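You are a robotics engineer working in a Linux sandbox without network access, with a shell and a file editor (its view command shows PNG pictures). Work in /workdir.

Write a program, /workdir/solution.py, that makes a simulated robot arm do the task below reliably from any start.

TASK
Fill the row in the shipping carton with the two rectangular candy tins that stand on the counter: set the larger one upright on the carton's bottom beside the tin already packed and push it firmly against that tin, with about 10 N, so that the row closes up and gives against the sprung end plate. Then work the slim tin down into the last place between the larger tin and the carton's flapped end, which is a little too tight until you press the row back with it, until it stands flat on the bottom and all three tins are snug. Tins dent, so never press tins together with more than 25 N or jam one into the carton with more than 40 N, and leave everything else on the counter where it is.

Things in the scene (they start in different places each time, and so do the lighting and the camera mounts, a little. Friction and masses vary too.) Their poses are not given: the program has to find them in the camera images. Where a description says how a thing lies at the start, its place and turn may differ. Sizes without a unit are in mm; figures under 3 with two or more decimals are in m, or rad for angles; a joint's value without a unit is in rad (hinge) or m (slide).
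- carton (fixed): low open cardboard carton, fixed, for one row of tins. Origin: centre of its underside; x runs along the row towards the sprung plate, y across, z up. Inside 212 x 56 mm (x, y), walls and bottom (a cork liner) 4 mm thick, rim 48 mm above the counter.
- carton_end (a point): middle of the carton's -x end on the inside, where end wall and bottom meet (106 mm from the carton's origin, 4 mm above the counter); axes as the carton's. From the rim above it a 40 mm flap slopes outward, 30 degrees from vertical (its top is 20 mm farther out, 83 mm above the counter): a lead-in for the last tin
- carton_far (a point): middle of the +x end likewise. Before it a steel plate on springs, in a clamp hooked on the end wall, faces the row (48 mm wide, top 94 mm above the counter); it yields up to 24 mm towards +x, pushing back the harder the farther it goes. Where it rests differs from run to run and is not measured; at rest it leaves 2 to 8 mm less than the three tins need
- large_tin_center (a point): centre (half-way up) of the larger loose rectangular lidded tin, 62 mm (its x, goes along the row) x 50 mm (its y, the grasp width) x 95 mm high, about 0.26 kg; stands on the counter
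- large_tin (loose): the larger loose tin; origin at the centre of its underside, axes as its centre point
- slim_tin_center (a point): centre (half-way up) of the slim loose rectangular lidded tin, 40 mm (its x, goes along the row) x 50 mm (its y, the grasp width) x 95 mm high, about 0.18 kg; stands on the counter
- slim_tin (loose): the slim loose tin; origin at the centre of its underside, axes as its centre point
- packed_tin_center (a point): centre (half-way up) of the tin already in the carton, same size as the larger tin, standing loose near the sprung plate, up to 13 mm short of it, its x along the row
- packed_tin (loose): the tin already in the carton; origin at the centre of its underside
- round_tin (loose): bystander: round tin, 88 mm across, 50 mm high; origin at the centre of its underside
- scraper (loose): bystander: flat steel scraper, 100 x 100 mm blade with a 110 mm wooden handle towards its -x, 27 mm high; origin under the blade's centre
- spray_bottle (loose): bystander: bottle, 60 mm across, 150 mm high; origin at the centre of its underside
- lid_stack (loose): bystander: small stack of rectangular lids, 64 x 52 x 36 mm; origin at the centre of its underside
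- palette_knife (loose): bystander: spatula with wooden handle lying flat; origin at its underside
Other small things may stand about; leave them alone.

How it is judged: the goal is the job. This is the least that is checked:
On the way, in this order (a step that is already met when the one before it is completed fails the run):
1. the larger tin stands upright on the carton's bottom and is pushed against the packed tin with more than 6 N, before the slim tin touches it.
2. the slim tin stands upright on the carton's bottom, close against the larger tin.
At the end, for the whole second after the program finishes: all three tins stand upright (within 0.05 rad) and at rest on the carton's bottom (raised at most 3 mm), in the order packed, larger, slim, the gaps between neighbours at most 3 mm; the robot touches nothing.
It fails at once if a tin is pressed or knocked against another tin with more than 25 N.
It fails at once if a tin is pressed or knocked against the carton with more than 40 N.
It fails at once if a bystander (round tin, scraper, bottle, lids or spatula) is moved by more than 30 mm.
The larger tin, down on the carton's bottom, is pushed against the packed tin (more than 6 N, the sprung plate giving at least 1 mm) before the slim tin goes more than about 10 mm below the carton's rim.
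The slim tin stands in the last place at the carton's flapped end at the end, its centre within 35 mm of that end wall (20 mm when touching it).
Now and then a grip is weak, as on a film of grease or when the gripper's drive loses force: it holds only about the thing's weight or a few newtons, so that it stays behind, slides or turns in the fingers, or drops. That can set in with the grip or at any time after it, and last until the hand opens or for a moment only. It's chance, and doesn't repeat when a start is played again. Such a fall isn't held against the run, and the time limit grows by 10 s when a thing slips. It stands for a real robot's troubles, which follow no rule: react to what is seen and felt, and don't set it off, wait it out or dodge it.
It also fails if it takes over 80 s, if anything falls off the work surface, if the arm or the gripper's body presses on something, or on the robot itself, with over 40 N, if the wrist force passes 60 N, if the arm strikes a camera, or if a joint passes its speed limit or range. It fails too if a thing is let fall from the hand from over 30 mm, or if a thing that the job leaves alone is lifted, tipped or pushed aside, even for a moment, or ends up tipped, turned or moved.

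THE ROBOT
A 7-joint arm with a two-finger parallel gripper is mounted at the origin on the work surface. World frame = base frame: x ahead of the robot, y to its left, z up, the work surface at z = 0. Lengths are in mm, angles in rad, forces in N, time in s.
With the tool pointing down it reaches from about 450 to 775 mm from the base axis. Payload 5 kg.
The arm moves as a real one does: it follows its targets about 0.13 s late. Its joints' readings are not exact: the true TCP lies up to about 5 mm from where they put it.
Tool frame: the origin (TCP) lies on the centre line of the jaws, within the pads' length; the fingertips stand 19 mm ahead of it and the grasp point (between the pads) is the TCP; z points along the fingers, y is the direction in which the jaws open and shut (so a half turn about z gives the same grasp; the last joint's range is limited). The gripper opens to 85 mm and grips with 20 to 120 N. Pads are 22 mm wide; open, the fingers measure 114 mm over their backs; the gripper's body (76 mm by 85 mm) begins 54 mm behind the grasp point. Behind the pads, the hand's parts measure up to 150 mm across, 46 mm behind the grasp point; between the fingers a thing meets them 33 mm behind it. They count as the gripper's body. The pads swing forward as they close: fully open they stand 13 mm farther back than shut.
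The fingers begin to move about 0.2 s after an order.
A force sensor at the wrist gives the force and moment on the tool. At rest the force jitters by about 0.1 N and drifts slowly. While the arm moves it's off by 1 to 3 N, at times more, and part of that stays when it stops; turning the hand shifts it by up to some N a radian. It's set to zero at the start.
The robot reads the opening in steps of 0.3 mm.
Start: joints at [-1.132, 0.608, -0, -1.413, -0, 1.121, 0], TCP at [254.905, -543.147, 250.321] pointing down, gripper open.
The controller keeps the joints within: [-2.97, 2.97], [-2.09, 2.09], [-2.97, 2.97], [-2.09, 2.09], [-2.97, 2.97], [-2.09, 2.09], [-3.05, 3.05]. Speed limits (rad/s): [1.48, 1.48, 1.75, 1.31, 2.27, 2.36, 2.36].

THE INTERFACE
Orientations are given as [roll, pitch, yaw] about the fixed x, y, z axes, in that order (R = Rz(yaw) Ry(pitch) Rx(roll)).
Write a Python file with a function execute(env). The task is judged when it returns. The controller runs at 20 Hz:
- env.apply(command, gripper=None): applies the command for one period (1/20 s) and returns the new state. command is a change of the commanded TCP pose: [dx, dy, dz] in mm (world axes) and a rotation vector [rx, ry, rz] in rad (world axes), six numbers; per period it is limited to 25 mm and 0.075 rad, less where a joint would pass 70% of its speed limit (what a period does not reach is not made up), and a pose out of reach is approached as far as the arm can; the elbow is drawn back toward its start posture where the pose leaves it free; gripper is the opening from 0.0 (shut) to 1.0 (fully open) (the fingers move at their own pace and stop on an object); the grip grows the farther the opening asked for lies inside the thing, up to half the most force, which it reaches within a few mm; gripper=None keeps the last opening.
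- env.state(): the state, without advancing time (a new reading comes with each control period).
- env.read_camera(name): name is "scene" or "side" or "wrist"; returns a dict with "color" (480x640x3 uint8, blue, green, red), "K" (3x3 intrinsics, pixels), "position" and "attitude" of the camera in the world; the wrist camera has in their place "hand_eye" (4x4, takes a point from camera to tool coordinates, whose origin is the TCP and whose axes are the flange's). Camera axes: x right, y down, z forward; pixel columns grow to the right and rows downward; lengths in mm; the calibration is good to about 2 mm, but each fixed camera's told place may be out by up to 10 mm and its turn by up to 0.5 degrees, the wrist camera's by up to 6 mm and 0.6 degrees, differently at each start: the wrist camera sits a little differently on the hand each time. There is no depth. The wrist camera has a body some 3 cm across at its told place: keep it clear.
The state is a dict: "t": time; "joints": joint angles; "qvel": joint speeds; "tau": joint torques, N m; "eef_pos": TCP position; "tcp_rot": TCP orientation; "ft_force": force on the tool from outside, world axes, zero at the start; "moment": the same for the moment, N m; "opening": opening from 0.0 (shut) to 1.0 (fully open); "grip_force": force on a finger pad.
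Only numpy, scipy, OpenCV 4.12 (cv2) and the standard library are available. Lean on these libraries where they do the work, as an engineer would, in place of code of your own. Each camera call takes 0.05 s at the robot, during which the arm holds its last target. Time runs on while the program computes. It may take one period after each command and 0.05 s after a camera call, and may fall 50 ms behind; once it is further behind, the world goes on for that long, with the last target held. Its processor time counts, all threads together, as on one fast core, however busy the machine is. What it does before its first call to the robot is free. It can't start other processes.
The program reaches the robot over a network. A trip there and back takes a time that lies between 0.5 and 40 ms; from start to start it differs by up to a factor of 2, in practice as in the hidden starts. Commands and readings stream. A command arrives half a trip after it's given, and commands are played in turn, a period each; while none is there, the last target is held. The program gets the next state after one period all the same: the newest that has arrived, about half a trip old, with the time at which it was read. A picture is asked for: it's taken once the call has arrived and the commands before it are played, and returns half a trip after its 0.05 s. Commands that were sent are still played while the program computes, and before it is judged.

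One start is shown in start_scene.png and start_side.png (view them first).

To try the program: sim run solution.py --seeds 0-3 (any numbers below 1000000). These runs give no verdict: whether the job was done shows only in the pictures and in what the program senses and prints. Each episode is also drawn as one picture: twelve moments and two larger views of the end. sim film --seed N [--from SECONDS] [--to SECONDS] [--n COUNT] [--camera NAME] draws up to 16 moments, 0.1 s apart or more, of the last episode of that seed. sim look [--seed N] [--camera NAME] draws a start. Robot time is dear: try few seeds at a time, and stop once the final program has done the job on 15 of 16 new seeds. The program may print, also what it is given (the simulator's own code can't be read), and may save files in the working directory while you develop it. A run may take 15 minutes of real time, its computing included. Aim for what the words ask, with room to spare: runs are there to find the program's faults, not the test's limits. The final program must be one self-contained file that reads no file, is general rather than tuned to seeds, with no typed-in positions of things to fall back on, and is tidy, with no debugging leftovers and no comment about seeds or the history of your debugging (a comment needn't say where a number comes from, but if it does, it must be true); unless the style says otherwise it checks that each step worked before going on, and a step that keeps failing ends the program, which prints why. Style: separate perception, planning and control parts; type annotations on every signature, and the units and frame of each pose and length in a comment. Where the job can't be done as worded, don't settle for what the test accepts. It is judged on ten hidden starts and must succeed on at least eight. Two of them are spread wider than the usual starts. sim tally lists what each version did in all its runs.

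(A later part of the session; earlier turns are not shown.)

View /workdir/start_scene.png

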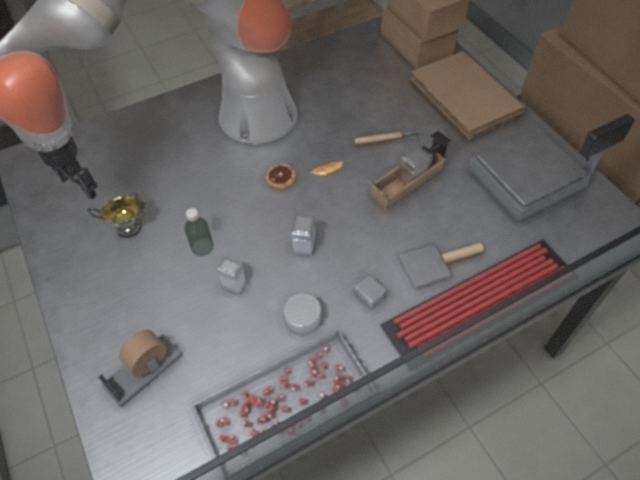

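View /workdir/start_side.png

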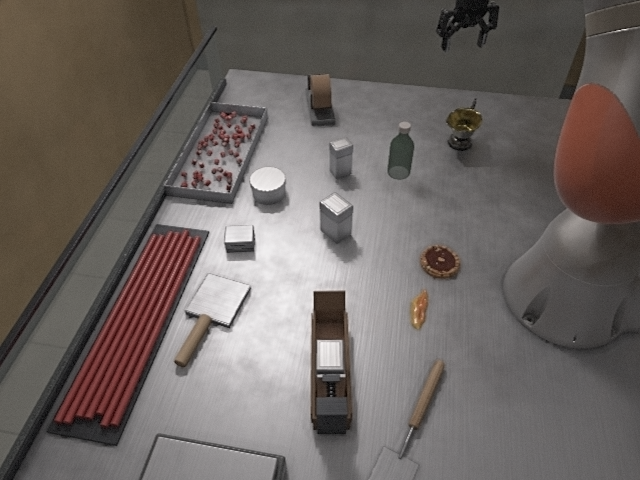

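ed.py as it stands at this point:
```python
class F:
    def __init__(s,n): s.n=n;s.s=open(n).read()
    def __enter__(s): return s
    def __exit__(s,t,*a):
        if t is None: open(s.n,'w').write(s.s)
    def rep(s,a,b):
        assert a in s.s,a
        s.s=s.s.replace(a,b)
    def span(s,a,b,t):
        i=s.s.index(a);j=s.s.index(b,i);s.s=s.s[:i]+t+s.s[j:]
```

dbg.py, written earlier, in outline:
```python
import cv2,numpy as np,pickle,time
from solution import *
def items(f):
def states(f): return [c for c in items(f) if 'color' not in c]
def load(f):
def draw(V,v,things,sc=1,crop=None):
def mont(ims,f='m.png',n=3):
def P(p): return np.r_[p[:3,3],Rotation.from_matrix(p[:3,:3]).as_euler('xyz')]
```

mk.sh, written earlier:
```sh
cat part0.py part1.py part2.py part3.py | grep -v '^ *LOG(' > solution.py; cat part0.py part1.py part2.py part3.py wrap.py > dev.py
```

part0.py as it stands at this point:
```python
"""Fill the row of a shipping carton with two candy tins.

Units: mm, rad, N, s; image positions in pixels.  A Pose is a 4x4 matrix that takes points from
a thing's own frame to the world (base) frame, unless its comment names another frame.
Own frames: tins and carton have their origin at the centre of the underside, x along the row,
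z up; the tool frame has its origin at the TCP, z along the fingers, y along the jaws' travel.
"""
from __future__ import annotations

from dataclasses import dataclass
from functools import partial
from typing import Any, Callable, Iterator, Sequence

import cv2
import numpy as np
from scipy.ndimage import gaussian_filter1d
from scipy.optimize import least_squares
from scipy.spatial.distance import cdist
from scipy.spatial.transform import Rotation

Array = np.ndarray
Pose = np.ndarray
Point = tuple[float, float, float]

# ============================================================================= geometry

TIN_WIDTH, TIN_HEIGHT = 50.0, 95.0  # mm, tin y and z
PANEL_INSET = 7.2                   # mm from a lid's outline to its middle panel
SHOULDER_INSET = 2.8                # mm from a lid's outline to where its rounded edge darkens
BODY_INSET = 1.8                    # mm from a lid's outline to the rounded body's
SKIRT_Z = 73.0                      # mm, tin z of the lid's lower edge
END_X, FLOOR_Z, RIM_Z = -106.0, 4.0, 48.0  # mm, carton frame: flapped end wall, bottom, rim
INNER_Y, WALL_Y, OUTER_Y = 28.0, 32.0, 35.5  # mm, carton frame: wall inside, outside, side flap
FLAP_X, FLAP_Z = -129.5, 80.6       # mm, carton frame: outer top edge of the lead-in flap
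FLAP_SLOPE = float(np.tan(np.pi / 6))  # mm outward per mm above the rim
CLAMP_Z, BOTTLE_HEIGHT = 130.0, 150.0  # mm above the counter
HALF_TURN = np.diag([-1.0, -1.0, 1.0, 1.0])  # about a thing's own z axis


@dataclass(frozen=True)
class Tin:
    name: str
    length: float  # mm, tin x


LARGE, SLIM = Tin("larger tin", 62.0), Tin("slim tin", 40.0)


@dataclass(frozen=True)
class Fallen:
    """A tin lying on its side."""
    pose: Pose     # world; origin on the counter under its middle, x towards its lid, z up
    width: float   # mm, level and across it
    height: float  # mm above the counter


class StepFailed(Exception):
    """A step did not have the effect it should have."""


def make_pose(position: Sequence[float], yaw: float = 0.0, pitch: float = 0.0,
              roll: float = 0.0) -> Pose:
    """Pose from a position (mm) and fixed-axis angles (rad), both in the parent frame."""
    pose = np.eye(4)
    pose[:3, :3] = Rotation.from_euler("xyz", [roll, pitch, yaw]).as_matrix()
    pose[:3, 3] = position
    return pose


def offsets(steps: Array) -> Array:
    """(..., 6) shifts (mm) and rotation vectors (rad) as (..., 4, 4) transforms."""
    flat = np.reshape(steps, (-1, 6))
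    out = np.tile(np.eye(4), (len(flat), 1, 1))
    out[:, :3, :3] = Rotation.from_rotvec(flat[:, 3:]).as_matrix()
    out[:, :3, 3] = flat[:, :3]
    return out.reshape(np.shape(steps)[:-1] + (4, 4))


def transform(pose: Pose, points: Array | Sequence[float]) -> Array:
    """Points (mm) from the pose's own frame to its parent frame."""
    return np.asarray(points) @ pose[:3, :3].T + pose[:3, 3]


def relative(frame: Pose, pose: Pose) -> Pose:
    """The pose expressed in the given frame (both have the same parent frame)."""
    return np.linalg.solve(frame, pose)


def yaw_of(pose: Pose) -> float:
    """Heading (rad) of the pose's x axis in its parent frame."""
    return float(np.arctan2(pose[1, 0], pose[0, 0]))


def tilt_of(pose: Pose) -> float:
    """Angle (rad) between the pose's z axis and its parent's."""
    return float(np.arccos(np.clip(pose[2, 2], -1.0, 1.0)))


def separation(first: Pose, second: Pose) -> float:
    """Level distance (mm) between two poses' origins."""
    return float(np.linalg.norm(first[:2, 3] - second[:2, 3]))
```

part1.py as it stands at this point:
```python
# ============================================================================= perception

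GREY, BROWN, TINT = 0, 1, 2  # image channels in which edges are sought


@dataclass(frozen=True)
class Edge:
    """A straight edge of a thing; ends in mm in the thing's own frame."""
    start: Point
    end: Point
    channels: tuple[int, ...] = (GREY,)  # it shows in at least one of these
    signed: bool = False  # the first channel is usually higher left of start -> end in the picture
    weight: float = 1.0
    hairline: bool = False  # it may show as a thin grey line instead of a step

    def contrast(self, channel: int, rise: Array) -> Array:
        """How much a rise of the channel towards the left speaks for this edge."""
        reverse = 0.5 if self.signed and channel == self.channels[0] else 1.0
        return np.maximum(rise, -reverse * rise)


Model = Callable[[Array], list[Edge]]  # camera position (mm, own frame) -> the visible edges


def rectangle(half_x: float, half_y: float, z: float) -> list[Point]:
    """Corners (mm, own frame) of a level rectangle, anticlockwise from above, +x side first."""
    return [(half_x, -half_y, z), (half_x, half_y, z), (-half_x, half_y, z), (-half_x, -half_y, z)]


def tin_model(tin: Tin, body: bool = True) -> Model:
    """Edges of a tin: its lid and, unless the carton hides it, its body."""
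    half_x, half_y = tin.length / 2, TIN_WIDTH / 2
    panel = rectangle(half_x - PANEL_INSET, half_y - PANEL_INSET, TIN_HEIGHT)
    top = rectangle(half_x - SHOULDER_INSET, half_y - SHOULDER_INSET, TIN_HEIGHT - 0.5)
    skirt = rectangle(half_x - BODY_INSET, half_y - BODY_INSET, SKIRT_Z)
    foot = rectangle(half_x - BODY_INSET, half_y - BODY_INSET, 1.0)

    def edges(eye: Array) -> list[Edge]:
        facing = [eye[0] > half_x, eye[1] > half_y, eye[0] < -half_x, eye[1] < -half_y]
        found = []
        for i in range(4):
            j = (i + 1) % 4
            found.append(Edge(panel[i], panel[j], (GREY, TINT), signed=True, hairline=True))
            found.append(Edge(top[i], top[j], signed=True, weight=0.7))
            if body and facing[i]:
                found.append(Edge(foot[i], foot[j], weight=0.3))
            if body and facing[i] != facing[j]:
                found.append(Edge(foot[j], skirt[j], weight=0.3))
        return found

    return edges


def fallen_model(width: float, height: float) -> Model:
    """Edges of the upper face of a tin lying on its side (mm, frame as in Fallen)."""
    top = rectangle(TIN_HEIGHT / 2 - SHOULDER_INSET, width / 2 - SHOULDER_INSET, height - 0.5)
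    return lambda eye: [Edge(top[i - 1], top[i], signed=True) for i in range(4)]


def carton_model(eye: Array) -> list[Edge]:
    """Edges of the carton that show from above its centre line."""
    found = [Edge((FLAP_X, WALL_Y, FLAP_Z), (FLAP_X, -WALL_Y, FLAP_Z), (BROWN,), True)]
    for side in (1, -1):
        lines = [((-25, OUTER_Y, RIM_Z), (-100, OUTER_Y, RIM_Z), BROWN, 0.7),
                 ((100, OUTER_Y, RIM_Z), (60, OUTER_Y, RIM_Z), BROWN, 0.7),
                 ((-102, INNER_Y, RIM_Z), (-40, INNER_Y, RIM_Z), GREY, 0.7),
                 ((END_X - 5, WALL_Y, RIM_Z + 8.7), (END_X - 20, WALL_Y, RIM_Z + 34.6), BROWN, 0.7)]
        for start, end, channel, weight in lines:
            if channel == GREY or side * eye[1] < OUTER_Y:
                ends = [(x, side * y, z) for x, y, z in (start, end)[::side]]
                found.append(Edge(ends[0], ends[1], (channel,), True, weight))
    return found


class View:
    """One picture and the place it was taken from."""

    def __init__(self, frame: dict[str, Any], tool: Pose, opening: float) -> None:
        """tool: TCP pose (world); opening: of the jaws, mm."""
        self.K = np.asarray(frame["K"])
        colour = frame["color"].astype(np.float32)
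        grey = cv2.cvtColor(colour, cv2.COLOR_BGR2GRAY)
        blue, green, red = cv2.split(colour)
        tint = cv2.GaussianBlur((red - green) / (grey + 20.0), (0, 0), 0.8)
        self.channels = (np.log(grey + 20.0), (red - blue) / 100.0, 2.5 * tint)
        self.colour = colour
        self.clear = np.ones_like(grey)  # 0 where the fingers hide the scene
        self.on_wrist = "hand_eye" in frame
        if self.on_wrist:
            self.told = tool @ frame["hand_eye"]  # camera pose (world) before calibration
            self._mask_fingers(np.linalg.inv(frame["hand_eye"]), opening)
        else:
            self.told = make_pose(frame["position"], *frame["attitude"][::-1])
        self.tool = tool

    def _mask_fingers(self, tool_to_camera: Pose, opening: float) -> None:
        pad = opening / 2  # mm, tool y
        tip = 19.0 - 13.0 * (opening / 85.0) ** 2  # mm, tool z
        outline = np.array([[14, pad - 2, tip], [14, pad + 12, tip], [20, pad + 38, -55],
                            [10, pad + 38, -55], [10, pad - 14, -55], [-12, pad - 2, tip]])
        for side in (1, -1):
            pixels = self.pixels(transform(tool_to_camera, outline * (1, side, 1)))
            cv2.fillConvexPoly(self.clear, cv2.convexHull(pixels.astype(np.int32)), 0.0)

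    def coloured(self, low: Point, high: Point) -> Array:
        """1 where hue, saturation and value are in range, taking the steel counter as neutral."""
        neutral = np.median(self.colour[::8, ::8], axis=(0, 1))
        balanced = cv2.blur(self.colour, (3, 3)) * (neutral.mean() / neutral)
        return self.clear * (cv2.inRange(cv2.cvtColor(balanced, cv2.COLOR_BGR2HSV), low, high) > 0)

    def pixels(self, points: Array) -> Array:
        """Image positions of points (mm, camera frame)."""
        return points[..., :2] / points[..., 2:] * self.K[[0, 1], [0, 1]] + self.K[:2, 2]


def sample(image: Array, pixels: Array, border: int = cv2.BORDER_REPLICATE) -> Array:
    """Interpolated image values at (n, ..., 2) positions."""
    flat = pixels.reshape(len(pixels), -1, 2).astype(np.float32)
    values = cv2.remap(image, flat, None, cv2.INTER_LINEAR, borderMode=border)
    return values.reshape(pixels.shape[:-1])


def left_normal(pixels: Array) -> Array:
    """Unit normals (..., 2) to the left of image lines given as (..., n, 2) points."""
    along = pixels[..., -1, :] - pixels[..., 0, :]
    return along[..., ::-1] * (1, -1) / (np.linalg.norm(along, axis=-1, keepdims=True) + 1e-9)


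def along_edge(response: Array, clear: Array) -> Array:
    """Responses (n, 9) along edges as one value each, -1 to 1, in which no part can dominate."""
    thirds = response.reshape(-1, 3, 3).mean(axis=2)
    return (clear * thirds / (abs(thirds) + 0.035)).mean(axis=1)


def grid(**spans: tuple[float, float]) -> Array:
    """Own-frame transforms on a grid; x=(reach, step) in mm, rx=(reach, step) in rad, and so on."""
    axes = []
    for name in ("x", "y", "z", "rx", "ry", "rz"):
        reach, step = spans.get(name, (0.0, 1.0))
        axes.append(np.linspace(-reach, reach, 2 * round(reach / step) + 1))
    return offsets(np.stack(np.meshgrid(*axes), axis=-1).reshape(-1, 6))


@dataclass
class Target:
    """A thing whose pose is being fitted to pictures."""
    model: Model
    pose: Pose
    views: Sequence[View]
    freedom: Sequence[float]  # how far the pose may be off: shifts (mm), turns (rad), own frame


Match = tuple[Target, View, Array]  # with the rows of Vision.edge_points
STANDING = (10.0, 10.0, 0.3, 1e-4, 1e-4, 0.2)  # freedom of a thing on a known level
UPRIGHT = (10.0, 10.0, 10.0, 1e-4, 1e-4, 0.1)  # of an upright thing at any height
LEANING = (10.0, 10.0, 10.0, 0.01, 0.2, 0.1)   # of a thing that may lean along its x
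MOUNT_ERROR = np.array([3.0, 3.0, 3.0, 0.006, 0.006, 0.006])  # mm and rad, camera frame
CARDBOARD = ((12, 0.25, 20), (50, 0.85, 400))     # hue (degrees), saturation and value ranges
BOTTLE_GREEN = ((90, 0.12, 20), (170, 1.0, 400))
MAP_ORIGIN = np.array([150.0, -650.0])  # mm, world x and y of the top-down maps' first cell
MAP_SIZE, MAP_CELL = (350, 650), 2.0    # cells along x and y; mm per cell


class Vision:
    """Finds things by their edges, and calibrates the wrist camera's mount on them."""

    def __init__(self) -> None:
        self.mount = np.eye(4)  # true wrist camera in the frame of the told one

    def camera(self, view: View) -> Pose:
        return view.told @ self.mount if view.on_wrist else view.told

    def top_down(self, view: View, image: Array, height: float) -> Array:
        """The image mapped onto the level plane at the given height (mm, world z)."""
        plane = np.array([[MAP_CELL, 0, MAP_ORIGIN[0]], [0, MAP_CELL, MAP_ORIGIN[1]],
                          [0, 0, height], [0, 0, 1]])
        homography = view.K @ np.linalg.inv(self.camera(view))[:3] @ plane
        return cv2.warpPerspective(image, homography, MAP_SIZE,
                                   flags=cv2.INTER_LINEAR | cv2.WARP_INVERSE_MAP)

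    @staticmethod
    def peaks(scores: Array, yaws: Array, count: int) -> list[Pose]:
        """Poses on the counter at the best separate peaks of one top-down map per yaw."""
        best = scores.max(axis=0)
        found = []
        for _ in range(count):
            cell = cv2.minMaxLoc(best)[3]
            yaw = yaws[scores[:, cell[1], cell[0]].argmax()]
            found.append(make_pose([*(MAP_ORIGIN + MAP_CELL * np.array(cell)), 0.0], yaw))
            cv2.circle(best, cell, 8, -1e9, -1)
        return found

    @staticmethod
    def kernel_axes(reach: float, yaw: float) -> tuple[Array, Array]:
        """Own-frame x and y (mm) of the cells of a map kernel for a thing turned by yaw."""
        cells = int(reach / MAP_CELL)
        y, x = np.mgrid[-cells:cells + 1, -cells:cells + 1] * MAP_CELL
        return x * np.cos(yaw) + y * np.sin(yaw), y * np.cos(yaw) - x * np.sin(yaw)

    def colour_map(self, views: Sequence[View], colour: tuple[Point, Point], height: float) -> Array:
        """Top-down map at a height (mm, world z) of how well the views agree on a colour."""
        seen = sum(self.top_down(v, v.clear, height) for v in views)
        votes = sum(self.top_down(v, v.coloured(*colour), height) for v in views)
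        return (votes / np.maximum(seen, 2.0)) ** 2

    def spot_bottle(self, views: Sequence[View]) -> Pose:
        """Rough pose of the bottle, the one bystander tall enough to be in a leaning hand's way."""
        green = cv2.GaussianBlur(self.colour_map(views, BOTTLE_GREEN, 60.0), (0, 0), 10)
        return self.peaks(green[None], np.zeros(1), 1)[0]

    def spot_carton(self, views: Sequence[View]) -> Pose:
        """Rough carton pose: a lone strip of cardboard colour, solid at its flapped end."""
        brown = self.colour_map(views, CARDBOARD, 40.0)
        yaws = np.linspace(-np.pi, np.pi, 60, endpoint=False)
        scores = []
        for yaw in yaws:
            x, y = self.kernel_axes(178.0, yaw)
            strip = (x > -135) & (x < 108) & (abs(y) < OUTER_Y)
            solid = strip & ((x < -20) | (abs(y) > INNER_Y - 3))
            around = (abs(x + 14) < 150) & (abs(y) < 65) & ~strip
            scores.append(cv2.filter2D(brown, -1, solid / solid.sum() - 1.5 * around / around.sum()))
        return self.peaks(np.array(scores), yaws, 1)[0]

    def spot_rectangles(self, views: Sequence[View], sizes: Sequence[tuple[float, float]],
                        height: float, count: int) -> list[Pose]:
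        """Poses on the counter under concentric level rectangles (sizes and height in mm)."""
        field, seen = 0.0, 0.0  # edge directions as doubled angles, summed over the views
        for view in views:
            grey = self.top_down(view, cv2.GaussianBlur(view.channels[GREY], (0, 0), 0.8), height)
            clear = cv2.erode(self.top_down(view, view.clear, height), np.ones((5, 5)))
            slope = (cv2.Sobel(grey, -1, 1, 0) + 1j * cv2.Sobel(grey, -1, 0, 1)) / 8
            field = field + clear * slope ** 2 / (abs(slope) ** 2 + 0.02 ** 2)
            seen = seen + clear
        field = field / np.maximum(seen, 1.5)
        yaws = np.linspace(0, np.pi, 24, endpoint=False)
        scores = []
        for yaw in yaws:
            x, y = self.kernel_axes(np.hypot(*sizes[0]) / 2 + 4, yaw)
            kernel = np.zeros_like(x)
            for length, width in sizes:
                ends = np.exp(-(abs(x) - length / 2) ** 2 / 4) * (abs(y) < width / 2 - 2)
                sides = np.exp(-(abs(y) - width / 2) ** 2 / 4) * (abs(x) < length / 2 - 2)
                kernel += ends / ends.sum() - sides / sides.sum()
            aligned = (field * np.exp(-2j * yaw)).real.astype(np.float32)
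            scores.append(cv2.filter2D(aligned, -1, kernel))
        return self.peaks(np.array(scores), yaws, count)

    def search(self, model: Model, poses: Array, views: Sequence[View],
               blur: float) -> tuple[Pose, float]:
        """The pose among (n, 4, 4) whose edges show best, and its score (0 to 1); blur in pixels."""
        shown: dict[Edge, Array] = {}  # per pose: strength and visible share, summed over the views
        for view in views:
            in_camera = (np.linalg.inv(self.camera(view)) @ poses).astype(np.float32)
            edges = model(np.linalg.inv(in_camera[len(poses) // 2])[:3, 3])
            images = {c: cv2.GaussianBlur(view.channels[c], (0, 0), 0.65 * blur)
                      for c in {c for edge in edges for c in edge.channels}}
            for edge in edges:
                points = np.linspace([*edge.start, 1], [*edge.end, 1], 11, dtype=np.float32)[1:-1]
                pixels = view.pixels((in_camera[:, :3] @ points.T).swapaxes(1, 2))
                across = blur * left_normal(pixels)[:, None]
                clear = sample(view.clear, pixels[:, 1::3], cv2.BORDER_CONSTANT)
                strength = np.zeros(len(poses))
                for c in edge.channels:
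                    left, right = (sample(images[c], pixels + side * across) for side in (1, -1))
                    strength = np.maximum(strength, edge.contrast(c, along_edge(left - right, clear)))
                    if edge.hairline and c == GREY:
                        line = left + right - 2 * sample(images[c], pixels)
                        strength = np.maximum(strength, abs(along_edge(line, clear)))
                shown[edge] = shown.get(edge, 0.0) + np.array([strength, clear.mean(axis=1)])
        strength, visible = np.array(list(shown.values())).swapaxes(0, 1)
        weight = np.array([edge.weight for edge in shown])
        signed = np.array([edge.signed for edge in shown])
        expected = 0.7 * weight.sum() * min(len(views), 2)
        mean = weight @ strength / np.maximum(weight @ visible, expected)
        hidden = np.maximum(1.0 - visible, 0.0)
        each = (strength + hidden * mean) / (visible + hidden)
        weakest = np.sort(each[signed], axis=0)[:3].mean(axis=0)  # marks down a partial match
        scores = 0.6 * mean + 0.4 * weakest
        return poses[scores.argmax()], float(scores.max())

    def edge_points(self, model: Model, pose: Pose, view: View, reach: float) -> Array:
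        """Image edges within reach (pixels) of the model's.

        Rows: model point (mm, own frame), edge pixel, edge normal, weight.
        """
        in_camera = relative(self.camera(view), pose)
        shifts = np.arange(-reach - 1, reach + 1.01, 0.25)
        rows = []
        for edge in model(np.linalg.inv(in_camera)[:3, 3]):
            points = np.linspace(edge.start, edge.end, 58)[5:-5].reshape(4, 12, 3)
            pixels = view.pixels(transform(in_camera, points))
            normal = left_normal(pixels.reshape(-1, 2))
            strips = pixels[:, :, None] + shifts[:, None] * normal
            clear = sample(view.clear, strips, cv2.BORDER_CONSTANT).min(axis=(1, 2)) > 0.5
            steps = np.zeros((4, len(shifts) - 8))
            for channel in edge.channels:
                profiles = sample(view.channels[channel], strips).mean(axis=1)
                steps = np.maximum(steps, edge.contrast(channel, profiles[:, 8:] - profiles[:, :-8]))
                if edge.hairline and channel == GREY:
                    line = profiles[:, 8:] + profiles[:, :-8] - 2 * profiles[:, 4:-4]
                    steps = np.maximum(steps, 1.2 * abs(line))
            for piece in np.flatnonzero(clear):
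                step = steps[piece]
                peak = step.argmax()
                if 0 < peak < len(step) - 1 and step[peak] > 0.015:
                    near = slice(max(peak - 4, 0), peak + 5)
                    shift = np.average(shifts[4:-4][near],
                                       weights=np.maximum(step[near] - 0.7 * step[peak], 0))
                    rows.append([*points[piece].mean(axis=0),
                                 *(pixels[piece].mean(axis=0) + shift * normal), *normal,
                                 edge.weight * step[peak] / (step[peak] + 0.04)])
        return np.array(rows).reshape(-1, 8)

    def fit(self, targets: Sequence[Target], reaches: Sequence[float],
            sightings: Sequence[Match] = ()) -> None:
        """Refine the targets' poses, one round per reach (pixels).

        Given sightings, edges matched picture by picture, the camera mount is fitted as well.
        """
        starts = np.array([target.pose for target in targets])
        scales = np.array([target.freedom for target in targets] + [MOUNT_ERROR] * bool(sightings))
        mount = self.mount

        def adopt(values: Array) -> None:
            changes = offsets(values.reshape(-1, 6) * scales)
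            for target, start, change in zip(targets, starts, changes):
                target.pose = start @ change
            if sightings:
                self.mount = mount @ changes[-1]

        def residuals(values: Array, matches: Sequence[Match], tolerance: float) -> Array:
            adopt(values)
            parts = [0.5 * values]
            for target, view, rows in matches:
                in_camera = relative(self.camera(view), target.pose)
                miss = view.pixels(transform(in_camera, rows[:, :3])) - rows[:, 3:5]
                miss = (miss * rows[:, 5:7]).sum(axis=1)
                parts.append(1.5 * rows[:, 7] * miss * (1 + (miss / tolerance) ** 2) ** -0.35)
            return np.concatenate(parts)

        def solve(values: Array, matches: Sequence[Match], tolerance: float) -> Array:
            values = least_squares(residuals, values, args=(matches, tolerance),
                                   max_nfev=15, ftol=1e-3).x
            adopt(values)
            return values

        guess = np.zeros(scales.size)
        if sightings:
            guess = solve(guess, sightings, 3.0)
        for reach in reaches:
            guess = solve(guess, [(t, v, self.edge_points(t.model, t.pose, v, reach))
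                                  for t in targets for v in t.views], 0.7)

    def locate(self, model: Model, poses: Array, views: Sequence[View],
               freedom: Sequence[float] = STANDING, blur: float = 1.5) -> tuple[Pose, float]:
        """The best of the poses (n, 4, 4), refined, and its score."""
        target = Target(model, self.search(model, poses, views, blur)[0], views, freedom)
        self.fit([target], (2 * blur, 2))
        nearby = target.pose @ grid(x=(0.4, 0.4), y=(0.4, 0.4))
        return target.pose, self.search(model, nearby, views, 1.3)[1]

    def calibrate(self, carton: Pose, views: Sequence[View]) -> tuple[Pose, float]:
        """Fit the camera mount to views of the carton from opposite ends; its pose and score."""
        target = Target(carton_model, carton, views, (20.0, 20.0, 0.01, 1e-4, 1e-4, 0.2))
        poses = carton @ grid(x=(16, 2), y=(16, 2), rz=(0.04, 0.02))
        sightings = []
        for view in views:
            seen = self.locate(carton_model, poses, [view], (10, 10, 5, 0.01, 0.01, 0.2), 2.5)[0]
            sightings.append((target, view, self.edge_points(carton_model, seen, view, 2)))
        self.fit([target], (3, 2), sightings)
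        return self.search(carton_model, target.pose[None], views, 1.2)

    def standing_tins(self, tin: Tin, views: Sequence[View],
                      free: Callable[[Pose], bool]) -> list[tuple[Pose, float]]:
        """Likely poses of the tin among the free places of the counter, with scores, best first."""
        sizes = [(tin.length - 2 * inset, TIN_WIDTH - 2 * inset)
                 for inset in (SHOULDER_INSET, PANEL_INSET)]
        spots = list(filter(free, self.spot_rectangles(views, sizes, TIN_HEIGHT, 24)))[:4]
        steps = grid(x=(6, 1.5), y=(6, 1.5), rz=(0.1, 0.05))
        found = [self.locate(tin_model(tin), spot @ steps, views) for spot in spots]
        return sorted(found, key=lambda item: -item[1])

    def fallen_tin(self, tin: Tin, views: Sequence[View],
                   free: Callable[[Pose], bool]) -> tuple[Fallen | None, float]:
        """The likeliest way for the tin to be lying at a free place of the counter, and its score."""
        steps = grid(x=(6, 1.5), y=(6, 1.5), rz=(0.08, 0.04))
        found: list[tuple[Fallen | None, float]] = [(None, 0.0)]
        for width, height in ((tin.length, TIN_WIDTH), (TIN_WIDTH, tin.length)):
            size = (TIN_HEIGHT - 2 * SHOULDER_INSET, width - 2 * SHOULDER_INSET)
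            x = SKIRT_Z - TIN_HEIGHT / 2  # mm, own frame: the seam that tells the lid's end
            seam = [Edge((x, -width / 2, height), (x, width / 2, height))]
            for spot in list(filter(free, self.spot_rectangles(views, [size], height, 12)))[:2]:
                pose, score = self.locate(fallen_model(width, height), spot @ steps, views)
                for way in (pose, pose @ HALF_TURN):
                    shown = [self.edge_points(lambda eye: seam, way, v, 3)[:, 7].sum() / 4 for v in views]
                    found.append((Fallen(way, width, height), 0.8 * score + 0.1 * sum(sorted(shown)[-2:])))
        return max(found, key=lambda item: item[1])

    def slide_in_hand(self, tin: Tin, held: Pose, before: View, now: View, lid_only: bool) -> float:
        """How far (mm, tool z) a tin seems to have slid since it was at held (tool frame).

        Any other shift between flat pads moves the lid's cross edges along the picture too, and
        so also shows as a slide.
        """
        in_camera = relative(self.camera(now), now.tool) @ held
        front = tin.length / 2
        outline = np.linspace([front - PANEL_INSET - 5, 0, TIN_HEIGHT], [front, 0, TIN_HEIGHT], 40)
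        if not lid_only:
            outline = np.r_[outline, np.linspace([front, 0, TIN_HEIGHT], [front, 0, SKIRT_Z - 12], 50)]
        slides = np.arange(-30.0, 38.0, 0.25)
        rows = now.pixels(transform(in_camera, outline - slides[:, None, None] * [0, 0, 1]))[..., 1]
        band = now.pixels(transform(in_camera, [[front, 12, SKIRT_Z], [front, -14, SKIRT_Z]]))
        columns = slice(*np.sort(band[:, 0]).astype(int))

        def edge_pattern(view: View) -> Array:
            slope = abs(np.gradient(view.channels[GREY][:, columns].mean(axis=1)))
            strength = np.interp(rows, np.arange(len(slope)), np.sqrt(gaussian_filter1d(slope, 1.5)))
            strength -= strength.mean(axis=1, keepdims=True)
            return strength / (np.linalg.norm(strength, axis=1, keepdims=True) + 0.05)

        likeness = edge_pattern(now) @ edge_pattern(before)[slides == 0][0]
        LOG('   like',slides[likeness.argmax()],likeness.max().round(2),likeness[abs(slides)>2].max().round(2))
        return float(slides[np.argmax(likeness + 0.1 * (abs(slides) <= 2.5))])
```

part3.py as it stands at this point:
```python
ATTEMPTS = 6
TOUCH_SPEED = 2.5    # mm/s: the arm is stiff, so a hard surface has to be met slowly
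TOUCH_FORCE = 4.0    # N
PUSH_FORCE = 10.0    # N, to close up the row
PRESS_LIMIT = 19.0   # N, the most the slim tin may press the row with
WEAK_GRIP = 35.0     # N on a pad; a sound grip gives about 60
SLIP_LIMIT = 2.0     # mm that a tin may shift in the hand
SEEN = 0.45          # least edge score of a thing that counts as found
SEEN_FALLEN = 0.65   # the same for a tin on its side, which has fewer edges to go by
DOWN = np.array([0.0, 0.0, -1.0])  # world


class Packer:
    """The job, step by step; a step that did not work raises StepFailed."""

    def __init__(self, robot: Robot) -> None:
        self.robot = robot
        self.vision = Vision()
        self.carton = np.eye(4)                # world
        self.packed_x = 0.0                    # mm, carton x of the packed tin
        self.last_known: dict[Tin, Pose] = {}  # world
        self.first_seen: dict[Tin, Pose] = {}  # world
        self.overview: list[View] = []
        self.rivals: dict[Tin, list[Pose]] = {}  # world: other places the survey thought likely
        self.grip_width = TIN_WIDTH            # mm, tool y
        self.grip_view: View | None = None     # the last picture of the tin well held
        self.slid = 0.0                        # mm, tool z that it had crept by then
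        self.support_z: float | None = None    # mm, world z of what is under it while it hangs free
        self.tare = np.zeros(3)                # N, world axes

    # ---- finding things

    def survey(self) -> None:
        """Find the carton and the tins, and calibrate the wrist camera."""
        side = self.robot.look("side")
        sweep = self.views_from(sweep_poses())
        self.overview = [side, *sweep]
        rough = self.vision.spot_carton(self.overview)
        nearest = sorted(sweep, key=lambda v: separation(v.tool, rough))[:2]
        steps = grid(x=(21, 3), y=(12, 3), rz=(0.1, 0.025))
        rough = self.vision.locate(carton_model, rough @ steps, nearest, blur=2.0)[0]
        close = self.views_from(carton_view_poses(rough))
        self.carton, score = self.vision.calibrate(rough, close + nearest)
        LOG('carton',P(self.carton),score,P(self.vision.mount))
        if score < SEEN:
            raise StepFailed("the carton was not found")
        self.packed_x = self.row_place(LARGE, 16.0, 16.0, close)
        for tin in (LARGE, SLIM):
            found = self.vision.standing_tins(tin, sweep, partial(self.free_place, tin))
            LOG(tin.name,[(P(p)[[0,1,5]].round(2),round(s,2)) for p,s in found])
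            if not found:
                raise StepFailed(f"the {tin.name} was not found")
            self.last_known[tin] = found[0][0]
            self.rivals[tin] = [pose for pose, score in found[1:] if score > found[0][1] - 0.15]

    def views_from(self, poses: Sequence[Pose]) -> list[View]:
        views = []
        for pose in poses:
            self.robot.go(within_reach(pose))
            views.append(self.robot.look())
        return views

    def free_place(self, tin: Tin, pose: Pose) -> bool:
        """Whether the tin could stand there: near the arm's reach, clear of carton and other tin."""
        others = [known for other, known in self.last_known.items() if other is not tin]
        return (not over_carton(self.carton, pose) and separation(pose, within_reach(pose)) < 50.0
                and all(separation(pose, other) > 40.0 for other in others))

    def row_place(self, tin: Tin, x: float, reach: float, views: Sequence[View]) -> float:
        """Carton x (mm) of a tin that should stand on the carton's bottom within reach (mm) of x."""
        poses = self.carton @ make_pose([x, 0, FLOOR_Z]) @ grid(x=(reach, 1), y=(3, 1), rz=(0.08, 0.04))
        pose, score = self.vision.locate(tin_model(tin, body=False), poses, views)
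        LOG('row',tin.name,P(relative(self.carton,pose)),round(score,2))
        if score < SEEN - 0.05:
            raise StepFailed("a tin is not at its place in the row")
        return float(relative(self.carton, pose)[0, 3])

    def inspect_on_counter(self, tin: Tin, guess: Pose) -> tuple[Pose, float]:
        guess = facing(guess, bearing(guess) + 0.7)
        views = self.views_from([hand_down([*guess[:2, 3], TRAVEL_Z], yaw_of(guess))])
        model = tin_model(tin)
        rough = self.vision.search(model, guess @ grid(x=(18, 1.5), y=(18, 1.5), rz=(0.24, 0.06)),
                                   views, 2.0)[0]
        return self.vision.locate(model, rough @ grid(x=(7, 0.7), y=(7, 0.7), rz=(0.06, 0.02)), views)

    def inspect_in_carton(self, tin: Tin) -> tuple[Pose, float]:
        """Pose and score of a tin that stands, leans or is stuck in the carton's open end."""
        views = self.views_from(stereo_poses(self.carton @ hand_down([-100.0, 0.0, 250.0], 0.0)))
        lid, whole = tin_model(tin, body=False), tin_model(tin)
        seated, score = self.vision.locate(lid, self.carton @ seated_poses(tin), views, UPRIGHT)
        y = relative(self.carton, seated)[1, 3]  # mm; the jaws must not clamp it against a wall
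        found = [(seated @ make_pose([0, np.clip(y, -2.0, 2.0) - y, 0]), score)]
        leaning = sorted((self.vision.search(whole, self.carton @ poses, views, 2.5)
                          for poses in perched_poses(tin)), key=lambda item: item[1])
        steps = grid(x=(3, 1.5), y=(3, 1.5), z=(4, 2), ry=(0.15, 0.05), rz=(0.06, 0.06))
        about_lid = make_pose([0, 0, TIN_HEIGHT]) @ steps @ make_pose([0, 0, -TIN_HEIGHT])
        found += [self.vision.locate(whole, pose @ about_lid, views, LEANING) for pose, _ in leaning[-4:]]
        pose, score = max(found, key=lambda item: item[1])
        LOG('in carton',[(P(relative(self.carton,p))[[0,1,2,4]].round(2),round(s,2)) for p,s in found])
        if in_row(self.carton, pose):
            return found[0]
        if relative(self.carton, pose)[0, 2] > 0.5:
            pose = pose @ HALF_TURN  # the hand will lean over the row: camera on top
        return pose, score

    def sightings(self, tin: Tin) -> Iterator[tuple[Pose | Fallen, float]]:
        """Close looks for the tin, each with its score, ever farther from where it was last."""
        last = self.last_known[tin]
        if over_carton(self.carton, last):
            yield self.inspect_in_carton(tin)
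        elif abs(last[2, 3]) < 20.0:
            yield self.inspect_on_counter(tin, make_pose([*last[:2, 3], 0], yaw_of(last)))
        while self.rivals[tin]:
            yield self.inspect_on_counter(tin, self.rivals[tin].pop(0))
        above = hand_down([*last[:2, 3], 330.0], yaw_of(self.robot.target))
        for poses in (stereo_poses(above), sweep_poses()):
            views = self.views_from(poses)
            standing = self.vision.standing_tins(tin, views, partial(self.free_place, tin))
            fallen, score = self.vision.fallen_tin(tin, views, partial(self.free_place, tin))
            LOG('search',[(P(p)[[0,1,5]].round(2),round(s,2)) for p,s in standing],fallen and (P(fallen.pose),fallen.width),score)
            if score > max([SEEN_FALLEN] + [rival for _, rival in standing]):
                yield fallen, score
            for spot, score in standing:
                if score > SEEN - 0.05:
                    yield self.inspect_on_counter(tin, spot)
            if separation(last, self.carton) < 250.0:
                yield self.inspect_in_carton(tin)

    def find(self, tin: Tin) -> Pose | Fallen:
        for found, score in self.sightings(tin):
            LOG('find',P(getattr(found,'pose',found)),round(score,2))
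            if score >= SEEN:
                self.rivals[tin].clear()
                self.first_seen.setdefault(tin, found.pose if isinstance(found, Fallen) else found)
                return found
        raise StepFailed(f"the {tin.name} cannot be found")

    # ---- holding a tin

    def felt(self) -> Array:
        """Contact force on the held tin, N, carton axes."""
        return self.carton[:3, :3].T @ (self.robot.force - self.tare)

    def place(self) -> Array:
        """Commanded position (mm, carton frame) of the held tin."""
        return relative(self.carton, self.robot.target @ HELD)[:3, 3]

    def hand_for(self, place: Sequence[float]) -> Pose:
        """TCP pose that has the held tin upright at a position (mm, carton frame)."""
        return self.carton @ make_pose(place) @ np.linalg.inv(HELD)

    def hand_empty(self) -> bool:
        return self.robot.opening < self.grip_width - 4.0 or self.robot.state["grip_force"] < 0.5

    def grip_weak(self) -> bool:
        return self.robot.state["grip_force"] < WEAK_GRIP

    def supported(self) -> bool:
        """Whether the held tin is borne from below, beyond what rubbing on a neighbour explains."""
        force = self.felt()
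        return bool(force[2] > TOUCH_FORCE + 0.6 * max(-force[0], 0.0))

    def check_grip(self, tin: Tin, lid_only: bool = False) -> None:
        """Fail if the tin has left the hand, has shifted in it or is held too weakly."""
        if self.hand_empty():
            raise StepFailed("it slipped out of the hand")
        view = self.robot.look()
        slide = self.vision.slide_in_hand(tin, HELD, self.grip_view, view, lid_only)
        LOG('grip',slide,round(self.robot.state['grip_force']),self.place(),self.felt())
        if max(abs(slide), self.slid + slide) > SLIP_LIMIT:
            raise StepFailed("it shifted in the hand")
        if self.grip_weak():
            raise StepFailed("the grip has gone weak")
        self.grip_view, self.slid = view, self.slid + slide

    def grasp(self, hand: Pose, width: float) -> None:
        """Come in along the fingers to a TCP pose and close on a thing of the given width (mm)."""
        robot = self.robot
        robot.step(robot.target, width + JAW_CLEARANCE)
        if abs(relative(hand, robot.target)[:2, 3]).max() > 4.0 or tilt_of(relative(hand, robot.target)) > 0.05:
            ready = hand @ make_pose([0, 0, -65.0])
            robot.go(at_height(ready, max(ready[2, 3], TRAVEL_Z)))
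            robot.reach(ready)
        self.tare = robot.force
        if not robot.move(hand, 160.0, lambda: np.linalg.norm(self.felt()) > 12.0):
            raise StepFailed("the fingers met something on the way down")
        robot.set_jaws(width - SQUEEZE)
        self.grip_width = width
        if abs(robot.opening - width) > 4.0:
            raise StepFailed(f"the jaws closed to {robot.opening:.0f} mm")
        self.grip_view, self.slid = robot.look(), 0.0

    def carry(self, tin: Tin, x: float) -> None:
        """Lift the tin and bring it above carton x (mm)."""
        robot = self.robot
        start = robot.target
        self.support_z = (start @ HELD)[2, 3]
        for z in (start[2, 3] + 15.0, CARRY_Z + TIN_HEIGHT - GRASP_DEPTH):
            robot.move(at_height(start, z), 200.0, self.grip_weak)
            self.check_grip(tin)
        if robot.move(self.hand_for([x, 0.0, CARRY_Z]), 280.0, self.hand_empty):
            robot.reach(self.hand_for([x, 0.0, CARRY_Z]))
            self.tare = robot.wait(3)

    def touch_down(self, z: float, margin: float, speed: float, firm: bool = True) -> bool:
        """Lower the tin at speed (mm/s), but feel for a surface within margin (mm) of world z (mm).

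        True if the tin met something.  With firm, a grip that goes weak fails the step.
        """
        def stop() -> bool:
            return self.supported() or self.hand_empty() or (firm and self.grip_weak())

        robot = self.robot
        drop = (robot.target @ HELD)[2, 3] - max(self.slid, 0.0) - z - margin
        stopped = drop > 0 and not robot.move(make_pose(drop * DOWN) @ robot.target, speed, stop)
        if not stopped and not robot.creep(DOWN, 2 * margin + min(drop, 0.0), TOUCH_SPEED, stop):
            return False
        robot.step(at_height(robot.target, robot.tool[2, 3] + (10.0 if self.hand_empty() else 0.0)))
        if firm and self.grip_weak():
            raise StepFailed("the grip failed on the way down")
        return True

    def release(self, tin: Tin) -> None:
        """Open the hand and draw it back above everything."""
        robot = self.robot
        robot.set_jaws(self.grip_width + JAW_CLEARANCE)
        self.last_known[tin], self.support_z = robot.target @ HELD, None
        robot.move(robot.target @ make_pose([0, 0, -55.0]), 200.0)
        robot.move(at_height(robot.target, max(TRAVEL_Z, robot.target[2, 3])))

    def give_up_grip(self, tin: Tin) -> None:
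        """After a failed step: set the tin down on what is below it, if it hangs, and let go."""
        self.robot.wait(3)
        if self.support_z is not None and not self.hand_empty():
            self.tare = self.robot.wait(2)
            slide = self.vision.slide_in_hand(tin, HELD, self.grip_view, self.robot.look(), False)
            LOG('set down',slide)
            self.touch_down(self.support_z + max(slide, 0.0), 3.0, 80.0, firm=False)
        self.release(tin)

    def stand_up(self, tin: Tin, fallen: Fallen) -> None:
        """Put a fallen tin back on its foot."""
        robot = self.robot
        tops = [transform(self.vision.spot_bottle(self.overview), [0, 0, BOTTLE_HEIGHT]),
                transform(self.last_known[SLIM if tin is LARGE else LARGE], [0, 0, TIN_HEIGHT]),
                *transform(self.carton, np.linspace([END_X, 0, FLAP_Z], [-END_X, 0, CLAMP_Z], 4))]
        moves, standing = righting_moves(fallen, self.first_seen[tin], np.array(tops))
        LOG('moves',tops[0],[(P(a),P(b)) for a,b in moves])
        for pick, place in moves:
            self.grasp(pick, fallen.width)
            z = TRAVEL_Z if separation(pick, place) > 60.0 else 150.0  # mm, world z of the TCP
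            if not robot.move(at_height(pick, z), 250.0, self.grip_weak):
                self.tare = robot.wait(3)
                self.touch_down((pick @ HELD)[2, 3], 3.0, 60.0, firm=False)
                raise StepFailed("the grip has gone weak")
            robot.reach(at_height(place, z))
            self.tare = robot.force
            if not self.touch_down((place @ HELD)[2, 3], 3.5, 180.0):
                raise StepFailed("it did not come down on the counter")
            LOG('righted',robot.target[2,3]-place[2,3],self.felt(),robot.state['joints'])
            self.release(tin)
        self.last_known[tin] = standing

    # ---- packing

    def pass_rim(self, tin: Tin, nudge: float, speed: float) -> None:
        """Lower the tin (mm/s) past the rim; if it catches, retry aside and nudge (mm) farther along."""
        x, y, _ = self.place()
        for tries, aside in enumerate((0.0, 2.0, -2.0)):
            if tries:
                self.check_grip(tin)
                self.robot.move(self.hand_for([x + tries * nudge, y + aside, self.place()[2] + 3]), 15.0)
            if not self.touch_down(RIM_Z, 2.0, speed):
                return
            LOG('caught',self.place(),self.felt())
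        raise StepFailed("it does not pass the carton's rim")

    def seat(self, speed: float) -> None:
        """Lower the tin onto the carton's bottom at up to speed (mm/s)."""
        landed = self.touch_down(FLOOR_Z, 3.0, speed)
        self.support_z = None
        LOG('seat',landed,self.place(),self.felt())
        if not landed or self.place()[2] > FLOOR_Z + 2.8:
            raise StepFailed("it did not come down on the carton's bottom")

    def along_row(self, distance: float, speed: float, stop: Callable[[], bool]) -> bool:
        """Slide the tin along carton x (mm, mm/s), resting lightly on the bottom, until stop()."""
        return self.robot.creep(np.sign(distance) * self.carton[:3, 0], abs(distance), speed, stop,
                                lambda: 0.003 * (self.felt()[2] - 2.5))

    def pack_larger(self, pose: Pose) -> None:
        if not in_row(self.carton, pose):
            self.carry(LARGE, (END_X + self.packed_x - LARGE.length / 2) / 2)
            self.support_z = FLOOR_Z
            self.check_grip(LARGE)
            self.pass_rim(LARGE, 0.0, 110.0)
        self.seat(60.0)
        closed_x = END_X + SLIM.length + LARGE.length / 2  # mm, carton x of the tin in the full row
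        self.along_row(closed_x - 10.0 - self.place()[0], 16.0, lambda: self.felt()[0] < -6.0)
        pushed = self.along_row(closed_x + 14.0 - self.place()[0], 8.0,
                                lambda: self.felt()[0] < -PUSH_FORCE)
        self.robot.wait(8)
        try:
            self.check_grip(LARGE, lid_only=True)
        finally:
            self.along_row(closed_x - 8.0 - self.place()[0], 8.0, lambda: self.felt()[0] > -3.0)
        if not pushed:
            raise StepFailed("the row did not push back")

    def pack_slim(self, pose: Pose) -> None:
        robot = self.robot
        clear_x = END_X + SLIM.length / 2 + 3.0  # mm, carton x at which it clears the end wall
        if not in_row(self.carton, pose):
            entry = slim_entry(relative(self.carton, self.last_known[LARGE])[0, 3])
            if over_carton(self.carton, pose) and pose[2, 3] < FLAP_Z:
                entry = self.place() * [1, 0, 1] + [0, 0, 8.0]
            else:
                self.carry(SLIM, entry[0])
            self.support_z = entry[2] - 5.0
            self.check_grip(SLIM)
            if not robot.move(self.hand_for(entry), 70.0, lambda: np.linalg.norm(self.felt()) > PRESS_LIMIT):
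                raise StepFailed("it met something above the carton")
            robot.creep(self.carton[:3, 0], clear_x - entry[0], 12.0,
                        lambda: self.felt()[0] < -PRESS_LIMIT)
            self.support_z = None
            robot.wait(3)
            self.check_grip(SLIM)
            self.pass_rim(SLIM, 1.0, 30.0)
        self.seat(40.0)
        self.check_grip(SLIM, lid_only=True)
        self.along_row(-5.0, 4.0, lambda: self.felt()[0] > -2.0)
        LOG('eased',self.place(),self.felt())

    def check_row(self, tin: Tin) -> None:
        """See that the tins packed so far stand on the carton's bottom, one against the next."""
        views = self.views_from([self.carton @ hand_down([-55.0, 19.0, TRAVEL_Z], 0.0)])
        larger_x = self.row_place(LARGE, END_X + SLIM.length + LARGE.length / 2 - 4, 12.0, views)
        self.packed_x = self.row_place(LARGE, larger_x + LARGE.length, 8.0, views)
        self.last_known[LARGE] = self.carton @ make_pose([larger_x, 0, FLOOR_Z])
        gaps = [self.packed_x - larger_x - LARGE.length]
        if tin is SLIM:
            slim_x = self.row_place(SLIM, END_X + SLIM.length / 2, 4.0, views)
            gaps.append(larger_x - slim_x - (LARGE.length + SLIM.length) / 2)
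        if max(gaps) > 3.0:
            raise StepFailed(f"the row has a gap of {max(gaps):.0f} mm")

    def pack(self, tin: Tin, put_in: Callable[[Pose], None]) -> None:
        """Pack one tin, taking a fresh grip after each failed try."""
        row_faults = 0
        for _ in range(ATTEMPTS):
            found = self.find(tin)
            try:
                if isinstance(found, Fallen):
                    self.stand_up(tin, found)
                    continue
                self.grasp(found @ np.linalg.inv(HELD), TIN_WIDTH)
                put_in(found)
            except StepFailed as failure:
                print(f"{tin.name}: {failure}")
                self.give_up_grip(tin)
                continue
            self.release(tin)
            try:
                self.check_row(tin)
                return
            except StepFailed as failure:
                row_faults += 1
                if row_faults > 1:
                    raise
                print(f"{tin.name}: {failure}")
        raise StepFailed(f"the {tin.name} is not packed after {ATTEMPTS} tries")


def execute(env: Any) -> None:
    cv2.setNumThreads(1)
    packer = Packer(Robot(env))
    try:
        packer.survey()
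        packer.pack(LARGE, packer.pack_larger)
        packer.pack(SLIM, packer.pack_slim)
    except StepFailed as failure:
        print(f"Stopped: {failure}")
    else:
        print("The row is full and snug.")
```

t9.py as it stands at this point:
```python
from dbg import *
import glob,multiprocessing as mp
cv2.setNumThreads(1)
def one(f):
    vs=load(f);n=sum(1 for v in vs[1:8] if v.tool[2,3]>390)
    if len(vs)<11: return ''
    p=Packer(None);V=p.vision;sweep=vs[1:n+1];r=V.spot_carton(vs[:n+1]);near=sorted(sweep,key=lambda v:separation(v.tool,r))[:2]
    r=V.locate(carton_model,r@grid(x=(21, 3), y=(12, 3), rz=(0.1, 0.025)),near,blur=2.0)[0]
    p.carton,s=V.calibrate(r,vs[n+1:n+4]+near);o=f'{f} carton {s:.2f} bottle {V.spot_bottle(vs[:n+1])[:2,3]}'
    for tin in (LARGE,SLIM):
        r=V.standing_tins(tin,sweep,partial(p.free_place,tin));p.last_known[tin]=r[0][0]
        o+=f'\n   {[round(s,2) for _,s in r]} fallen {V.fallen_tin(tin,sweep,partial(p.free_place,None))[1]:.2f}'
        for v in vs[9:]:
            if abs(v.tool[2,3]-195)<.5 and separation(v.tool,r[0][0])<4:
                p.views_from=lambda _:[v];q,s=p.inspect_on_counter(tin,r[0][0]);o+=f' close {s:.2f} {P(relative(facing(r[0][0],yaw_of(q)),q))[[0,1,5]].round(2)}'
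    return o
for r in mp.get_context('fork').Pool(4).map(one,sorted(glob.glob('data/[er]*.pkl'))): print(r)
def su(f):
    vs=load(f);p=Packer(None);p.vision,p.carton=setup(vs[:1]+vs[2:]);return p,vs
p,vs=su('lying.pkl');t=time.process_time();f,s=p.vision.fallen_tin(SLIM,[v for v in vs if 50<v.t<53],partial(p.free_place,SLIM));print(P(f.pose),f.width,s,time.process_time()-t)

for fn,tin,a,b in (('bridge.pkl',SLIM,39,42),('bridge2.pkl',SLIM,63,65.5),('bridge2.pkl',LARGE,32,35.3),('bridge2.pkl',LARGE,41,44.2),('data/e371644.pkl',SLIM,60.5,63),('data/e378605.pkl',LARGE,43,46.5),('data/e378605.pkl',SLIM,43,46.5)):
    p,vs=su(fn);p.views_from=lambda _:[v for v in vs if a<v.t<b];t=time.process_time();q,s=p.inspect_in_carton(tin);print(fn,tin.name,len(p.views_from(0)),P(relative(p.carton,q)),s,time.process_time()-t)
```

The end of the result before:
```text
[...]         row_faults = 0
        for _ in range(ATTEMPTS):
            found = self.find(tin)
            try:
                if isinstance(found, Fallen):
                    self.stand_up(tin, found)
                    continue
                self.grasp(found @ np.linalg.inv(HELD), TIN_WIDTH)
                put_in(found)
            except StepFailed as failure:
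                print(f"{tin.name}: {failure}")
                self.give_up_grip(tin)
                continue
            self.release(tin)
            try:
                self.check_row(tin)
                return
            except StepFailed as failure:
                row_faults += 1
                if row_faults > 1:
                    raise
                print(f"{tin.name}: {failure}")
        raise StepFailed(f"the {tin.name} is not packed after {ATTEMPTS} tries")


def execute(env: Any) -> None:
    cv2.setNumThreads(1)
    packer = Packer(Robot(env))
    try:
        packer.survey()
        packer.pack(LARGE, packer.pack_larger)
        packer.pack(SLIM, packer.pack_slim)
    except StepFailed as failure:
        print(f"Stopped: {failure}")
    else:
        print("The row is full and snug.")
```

```bash
cd /workdir; python3 - <<'E'
from ed import F
with F('part0.py') as f:
    f.rep("SKIRT_Z = 73.0","SKIRT_Z = 71.0")
with F('part1.py') as f:
    f.rep("rectangle(TIN_HEIGHT / 2 - SHOULDER_INSET, width / 2 - SHOULDER_INSET, height - 0.5)","rectangle(TIN_HEIGHT / 2 - BODY_INSET, width / 2 - SHOULDER_INSET, height - 0.5)")
    f.rep("(TIN_HEIGHT - 2 * SHOULDER_INSET,","(TIN_HEIGHT - 2 * BODY_INSET,")
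    f.rep("(x, width / 2, height))]","(x, width / 2, height), hairline=True)]")
    f.rep("seam, way, v, 3)","seam, way, v, 4)")
with F('part3.py') as f:
    f.span("        y = relative(self.carton, seated)","        leaning =",'''        y, z = relative(self.carton, seated)[1:3, 3]  # mm, carton frame
        off_walls, to_bottom = np.clip(y, -2.0, 2.0) - y, FLOOR_Z - z if z < FLOOR_Z + 2.5 else 0.0
        found = [(seated @ make_pose([0, off_walls, to_bottom]), score)]
''')
    f.rep("            if not self.touch_down(RIM_Z, 2.0, speed):\n                return\n","            caught = self.touch_down(RIM_Z, 2.0, speed)\n            self.check_grip(tin)\n            if not caught:\n                return\n")
    f.rep("            if tries:\n                self.check_grip(tin)\n","            if tries:\n")
    f.rep("pose[2, 3] < FLAP_Z:","pose[2, 3] < FLAP_Z and tilt_of(pose) < 0.3:")
    f.rep("[0, 0, 8.0]\n","[0, 0, 8.0]  # it already rests in the lead-in\n")
    f.span("        if robot.move(self.hand_for([x, 0.0, CARRY_Z])","            self.tare",'''        above = self.hand_for([x, 0.0, CARRY_Z])
        if robot.move(above, 280.0, lambda: robot.opening < TIN_WIDTH - 4.0):
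            robot.reach(above)
''')
E
sh mk.sh; cat > t12.py <<'E'
from dbg import *
def su(f):
    vs=load(f);p=Packer(None);p.vision,p.carton=setup(vs[:1]+vs[2:]);return p,vs
for fn,a,b in (('lying.pkl',50,53),('data/e344058.pkl',39.5,43.3),('data/e380217.pkl',42,45.5),('data/e371644.pkl',55,59),('data/e371644.pkl',36,39),('bridge.pkl',42,44.5)):
    p,vs=su(fn);w=[v for v in vs if a<v.t<b];f,s=p.vision.fallen_tin(SLIM,w,partial(p.free_place,SLIM));print(len(w),P(f.pose),f.width,round(s,2),[round(s,2) for _,s in p.vision.standing_tins(SLIM,w,partial(p.free_place,SLIM))])
for fn,ts in (('lying.pkl',(55.04,65.4)),('bridge.pkl',(46.55,56.96)),('data/e371644.pkl',(60.2,77))):
    p,vs=su(fn)
    for t in ts:
        v=min(vs,key=lambda v:abs(v.t-t));p.views_from=lambda _:[v];print(fn,[round(p.inspect_on_counter(tin,make_pose([*v.tool[:2,3],0],yaw_of(v.tool)))[1],2) for tin in(LARGE,SLIM)])
for fn,t in (('bridge.pkl',32),('data/e371644.pkl',33),('bridge2.pkl',52)):
    p,vs=su(fn);v=min(vs,key=lambda v:abs(v.t-t))
    print([round(p.vision.locate(tin_model(tin,False),p.carton@make_pose([x,0,4])@grid(x=(r,1),y=(3,1),rz=(.08,.04)),[v])[1],2) for tin,x,r in((LARGE,-39,12),(LARGE,22,8),(SLIM,-86,4))])
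E
python3 t12.py
```

```text
2 [483.86  -52.075  -0.284  -0.      0.      2.806] 40.0 0.87 [0.33, 0.3, 0.3, 0.23]
2 [481.23  -87.345  -0.301  -0.      0.      2.835] 40.0 0.86 [0.36, 0.31, 0.29, 0.28]
2 [493.454 -82.841  -0.333   0.      0.     -1.548] 50.0 0.88 [0.4, 0.31, 0.29, 0.29]
2 [665.265 -35.542  -0.011   0.     -0.      2.681] 50.0 0.39 [0.62, 0.42, 0.27, 0.27]
2 [688.071 -49.433   0.024   0.     -0.     -0.544] 50.0 0.45 [0.56, 0.31, 0.25, 0.25]
2 [718.619 144.644   0.      0.     -0.      1.426] 40.0 0.43 [0.25, 0.21, 0.19, 0.19]
lying.pkl [0.41, 0.29]
lying.pkl [0.24, 0.23]
bridge.pkl [0.21, 0.16]
bridge.pkl [0.22, 0.26]
data/e371644.pkl [0.34, 0.7]
data/e371644.pkl [0.45, 0.72]
[0.72, 0.59, 0.29]
[0.7, 0.68, 0.37]
[0.75, 0.6, 0.28]
```

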